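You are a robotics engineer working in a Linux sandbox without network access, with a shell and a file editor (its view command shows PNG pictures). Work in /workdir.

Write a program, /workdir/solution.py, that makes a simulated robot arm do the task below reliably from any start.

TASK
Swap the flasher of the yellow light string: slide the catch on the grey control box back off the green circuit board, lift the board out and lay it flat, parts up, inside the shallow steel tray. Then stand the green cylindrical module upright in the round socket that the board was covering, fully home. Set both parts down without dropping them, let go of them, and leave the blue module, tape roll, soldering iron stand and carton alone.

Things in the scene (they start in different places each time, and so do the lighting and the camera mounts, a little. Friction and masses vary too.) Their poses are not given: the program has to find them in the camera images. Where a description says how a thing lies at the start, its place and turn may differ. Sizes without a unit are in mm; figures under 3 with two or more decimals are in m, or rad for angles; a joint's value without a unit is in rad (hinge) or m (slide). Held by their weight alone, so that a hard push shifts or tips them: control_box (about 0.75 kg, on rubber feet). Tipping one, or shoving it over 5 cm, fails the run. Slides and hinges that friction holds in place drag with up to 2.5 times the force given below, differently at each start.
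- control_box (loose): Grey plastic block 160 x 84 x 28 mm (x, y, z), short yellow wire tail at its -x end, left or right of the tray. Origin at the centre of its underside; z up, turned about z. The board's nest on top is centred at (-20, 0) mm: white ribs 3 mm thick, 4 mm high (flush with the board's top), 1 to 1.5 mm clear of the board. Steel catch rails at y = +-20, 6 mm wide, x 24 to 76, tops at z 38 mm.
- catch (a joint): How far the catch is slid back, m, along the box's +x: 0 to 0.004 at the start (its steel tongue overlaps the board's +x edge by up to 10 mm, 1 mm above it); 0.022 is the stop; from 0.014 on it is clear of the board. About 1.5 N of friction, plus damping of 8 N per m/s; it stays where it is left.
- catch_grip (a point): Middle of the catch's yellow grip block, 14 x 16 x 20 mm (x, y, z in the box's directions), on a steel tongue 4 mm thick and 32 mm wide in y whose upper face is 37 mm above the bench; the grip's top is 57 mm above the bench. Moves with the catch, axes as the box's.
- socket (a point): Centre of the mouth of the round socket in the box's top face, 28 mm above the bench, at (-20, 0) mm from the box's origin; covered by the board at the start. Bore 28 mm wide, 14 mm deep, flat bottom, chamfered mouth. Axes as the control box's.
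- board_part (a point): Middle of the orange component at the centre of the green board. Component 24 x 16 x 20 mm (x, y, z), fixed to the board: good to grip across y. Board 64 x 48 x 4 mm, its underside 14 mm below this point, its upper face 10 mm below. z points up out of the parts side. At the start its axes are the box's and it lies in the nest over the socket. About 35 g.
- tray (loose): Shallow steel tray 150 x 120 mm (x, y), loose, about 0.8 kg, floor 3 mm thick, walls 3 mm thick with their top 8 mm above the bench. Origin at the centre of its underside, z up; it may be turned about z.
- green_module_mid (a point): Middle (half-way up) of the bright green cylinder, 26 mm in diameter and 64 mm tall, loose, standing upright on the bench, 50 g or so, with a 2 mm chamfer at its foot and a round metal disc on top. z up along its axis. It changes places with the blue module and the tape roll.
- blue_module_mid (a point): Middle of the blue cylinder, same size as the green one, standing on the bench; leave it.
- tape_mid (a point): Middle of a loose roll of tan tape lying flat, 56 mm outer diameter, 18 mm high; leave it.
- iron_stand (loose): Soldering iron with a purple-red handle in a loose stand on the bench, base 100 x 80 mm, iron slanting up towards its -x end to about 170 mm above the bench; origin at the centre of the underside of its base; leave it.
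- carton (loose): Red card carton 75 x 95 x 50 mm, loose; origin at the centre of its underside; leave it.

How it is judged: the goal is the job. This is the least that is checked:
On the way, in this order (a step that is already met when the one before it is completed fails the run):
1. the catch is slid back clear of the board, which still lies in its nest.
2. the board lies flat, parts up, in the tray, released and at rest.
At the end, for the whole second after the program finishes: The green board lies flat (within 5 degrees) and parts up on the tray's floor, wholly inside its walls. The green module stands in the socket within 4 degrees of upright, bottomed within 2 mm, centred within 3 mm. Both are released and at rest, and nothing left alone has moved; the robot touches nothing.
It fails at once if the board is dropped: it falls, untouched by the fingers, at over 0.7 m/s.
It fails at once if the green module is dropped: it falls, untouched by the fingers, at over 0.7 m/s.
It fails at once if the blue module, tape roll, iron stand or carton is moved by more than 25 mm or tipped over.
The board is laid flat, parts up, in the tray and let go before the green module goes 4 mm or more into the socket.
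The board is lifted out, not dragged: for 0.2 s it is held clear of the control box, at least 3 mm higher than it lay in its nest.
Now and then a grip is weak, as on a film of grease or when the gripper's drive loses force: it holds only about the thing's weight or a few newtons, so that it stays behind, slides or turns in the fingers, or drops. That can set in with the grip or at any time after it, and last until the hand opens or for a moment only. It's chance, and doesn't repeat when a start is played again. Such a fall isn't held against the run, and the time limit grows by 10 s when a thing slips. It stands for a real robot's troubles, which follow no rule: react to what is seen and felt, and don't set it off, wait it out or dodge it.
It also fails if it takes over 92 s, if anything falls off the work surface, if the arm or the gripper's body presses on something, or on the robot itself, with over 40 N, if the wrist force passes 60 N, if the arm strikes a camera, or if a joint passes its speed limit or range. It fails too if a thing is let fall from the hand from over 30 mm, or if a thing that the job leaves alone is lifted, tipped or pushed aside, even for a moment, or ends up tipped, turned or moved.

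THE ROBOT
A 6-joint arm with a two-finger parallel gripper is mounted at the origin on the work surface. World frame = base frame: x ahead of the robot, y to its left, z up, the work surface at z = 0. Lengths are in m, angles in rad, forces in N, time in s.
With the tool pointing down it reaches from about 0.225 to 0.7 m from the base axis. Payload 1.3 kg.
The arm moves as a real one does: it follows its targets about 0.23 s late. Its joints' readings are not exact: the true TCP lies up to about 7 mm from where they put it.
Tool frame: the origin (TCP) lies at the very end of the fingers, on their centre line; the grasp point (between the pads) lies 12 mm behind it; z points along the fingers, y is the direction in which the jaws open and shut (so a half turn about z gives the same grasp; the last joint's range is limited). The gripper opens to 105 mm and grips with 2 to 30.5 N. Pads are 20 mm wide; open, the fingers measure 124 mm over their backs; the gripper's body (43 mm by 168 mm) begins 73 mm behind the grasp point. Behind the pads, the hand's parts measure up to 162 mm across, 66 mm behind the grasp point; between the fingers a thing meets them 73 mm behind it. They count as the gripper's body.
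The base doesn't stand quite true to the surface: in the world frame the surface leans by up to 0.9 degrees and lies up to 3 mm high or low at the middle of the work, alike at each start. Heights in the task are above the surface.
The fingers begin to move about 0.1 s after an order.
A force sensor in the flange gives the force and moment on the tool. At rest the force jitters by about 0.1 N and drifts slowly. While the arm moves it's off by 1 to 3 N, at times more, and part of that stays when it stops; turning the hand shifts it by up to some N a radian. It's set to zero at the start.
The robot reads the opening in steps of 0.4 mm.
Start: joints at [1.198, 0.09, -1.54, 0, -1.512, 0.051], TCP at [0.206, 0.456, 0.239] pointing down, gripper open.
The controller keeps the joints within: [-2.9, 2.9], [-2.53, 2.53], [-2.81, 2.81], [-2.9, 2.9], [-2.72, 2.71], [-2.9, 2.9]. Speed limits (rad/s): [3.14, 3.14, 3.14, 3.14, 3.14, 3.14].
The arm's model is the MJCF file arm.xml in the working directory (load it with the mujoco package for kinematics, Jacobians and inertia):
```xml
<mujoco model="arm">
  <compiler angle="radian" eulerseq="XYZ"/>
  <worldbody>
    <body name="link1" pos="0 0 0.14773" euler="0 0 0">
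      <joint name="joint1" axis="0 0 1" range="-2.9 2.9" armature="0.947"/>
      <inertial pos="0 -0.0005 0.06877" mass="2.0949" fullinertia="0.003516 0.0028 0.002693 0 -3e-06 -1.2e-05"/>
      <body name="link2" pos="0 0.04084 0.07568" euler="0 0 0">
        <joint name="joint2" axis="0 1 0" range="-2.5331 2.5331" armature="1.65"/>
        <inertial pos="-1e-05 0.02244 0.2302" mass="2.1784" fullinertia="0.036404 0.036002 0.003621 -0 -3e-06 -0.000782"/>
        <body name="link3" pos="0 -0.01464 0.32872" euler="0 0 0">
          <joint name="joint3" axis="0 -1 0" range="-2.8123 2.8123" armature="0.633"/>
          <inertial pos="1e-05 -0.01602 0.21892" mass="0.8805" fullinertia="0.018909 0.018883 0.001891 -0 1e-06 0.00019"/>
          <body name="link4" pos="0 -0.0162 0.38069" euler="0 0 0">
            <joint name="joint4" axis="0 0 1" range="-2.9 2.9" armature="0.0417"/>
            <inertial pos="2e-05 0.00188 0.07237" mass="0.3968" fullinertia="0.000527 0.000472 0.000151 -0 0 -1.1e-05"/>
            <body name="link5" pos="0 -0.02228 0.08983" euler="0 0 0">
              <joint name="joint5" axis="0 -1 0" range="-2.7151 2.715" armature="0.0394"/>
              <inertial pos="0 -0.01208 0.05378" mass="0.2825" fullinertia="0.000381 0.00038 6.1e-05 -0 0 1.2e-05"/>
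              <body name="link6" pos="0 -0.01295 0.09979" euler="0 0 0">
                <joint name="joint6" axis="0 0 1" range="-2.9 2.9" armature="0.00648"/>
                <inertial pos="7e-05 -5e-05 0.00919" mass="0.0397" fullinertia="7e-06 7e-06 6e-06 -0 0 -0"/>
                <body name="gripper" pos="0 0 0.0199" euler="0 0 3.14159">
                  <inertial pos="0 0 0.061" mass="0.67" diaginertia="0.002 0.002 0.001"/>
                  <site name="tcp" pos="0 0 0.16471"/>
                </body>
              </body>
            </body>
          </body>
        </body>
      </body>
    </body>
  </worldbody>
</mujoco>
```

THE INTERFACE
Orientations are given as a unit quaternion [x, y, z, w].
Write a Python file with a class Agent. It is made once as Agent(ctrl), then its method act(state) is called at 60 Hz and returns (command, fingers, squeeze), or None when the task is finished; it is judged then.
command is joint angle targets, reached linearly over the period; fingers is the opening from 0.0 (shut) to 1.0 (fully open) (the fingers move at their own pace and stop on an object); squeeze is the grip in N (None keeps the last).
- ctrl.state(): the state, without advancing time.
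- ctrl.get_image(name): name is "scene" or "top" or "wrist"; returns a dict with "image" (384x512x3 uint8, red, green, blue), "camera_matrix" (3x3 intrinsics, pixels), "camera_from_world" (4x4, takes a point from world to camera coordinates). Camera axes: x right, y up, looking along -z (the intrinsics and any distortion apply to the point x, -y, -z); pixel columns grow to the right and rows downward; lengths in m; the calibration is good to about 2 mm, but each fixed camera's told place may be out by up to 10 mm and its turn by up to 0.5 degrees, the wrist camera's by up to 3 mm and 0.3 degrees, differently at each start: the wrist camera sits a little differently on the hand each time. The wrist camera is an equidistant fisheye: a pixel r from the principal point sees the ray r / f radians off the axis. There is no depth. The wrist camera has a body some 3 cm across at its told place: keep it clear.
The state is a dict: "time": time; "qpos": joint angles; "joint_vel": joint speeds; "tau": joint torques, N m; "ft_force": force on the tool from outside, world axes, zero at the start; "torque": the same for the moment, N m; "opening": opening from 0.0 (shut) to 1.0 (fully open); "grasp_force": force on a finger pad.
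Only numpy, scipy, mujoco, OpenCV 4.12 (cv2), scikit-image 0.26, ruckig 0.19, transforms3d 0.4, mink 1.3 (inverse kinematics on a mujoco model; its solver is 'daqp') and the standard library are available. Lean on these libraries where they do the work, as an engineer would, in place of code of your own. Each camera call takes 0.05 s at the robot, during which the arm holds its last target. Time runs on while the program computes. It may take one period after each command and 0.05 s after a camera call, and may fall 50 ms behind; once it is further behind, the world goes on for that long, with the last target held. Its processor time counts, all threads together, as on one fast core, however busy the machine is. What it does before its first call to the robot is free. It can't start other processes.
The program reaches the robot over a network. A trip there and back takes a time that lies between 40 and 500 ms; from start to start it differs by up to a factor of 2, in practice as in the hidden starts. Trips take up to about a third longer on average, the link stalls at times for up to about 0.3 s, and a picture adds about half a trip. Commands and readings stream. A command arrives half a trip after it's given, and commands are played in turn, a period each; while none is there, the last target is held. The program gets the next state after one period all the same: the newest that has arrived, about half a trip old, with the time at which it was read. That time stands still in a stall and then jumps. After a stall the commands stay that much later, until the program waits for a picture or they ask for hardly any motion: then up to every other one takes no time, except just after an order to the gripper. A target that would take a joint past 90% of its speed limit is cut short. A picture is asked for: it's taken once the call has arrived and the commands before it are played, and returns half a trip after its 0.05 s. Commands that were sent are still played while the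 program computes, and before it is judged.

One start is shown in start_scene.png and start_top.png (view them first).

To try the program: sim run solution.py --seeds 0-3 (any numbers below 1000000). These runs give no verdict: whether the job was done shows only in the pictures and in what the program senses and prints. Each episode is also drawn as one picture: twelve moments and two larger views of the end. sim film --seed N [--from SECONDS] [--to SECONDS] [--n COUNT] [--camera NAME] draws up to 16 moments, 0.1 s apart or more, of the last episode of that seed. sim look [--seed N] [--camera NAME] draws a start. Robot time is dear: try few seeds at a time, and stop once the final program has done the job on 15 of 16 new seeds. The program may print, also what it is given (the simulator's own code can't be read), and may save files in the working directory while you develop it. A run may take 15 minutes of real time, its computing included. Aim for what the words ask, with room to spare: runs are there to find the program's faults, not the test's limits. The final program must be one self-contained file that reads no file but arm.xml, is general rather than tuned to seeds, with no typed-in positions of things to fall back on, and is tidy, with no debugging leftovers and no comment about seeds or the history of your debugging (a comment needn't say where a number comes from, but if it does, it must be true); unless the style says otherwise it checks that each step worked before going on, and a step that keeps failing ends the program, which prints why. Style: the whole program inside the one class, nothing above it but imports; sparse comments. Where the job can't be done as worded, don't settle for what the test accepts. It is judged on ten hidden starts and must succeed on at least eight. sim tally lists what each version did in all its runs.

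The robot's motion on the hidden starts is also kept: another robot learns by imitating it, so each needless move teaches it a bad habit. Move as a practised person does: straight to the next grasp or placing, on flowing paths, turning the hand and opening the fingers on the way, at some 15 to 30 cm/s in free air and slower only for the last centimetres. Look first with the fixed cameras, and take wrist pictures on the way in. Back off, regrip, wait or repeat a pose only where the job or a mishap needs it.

```bash
cd /workdir; ls -la; cat arm.xml | head -5; sim --help; nproc; python -V
```

View /workdir/start_scene.png

View /workdir/start_top.png

```text
total 560
drwxr-xr-x  3 agent agent   4096 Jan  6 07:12 .
drwxr-xr-x 23 root  root    4096 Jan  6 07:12 ..
-rw-r--r--  1 agent agent   2062 Jan  1  1970 arm.xml
drwxr-xr-x  2 agent agent   4096 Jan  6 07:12 pics
-rw-r--r--  1 agent agent 260399 Jan  1  1970 start_scene.png
-rw-r--r--  1 agent agent 294144 Jan  1  1970 start_top.png
<mujoco model="arm">
  <compiler angle="radian" eulerseq="XYZ"/>
  <worldbody>
    <body name="link1" pos="0 0 0.14773" euler="0 0 0">
      <joint name="joint1" axis="0 0 1" range="-2.9 2.9" armature="0.947"/>
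usage: sim [-h] {run,look,film,tally} ...

positional arguments:
  {run,look,film,tally}

options:
  -h, --help            show this help message and exit
4
Python 3.13.15
```

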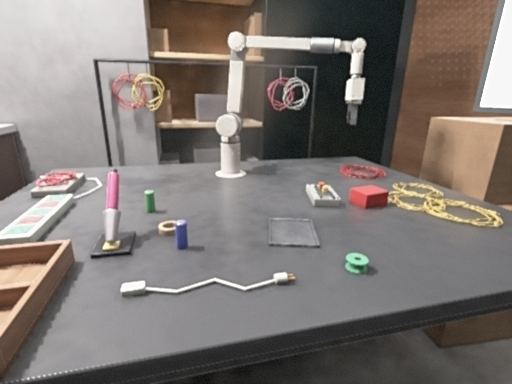

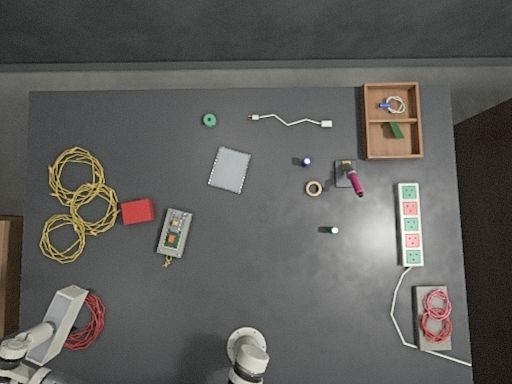

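```bash
cd /workdir; sim run -h; sim look -h; sim film -h; sim tally -h; ls pics; sim tally
```

```text
usage: sim run [-h] [--seeds SEEDS] [--film] program

positional arguments:
  program

options:
  -h, --help     show this help message and exit
  --seeds SEEDS
  --film
usage: sim look [-h] [--seed SEED] [--camera CAMERA]

options:
  -h, --help       show this help message and exit
  --seed SEED
  --camera CAMERA
usage: sim film [-h] [--seed SEED] [--from START] [--to STOP] [--n N]
                [--camera CAMERA]

options:
  -h, --help       show this help message and exit
  --seed SEED
  --from START
  --to STOP
  --n N
  --camera CAMERA
usage: sim tally [-h] [program]

positional arguments:
  program

options:
  -h, --help  show this help message and exit
no runs yet
```

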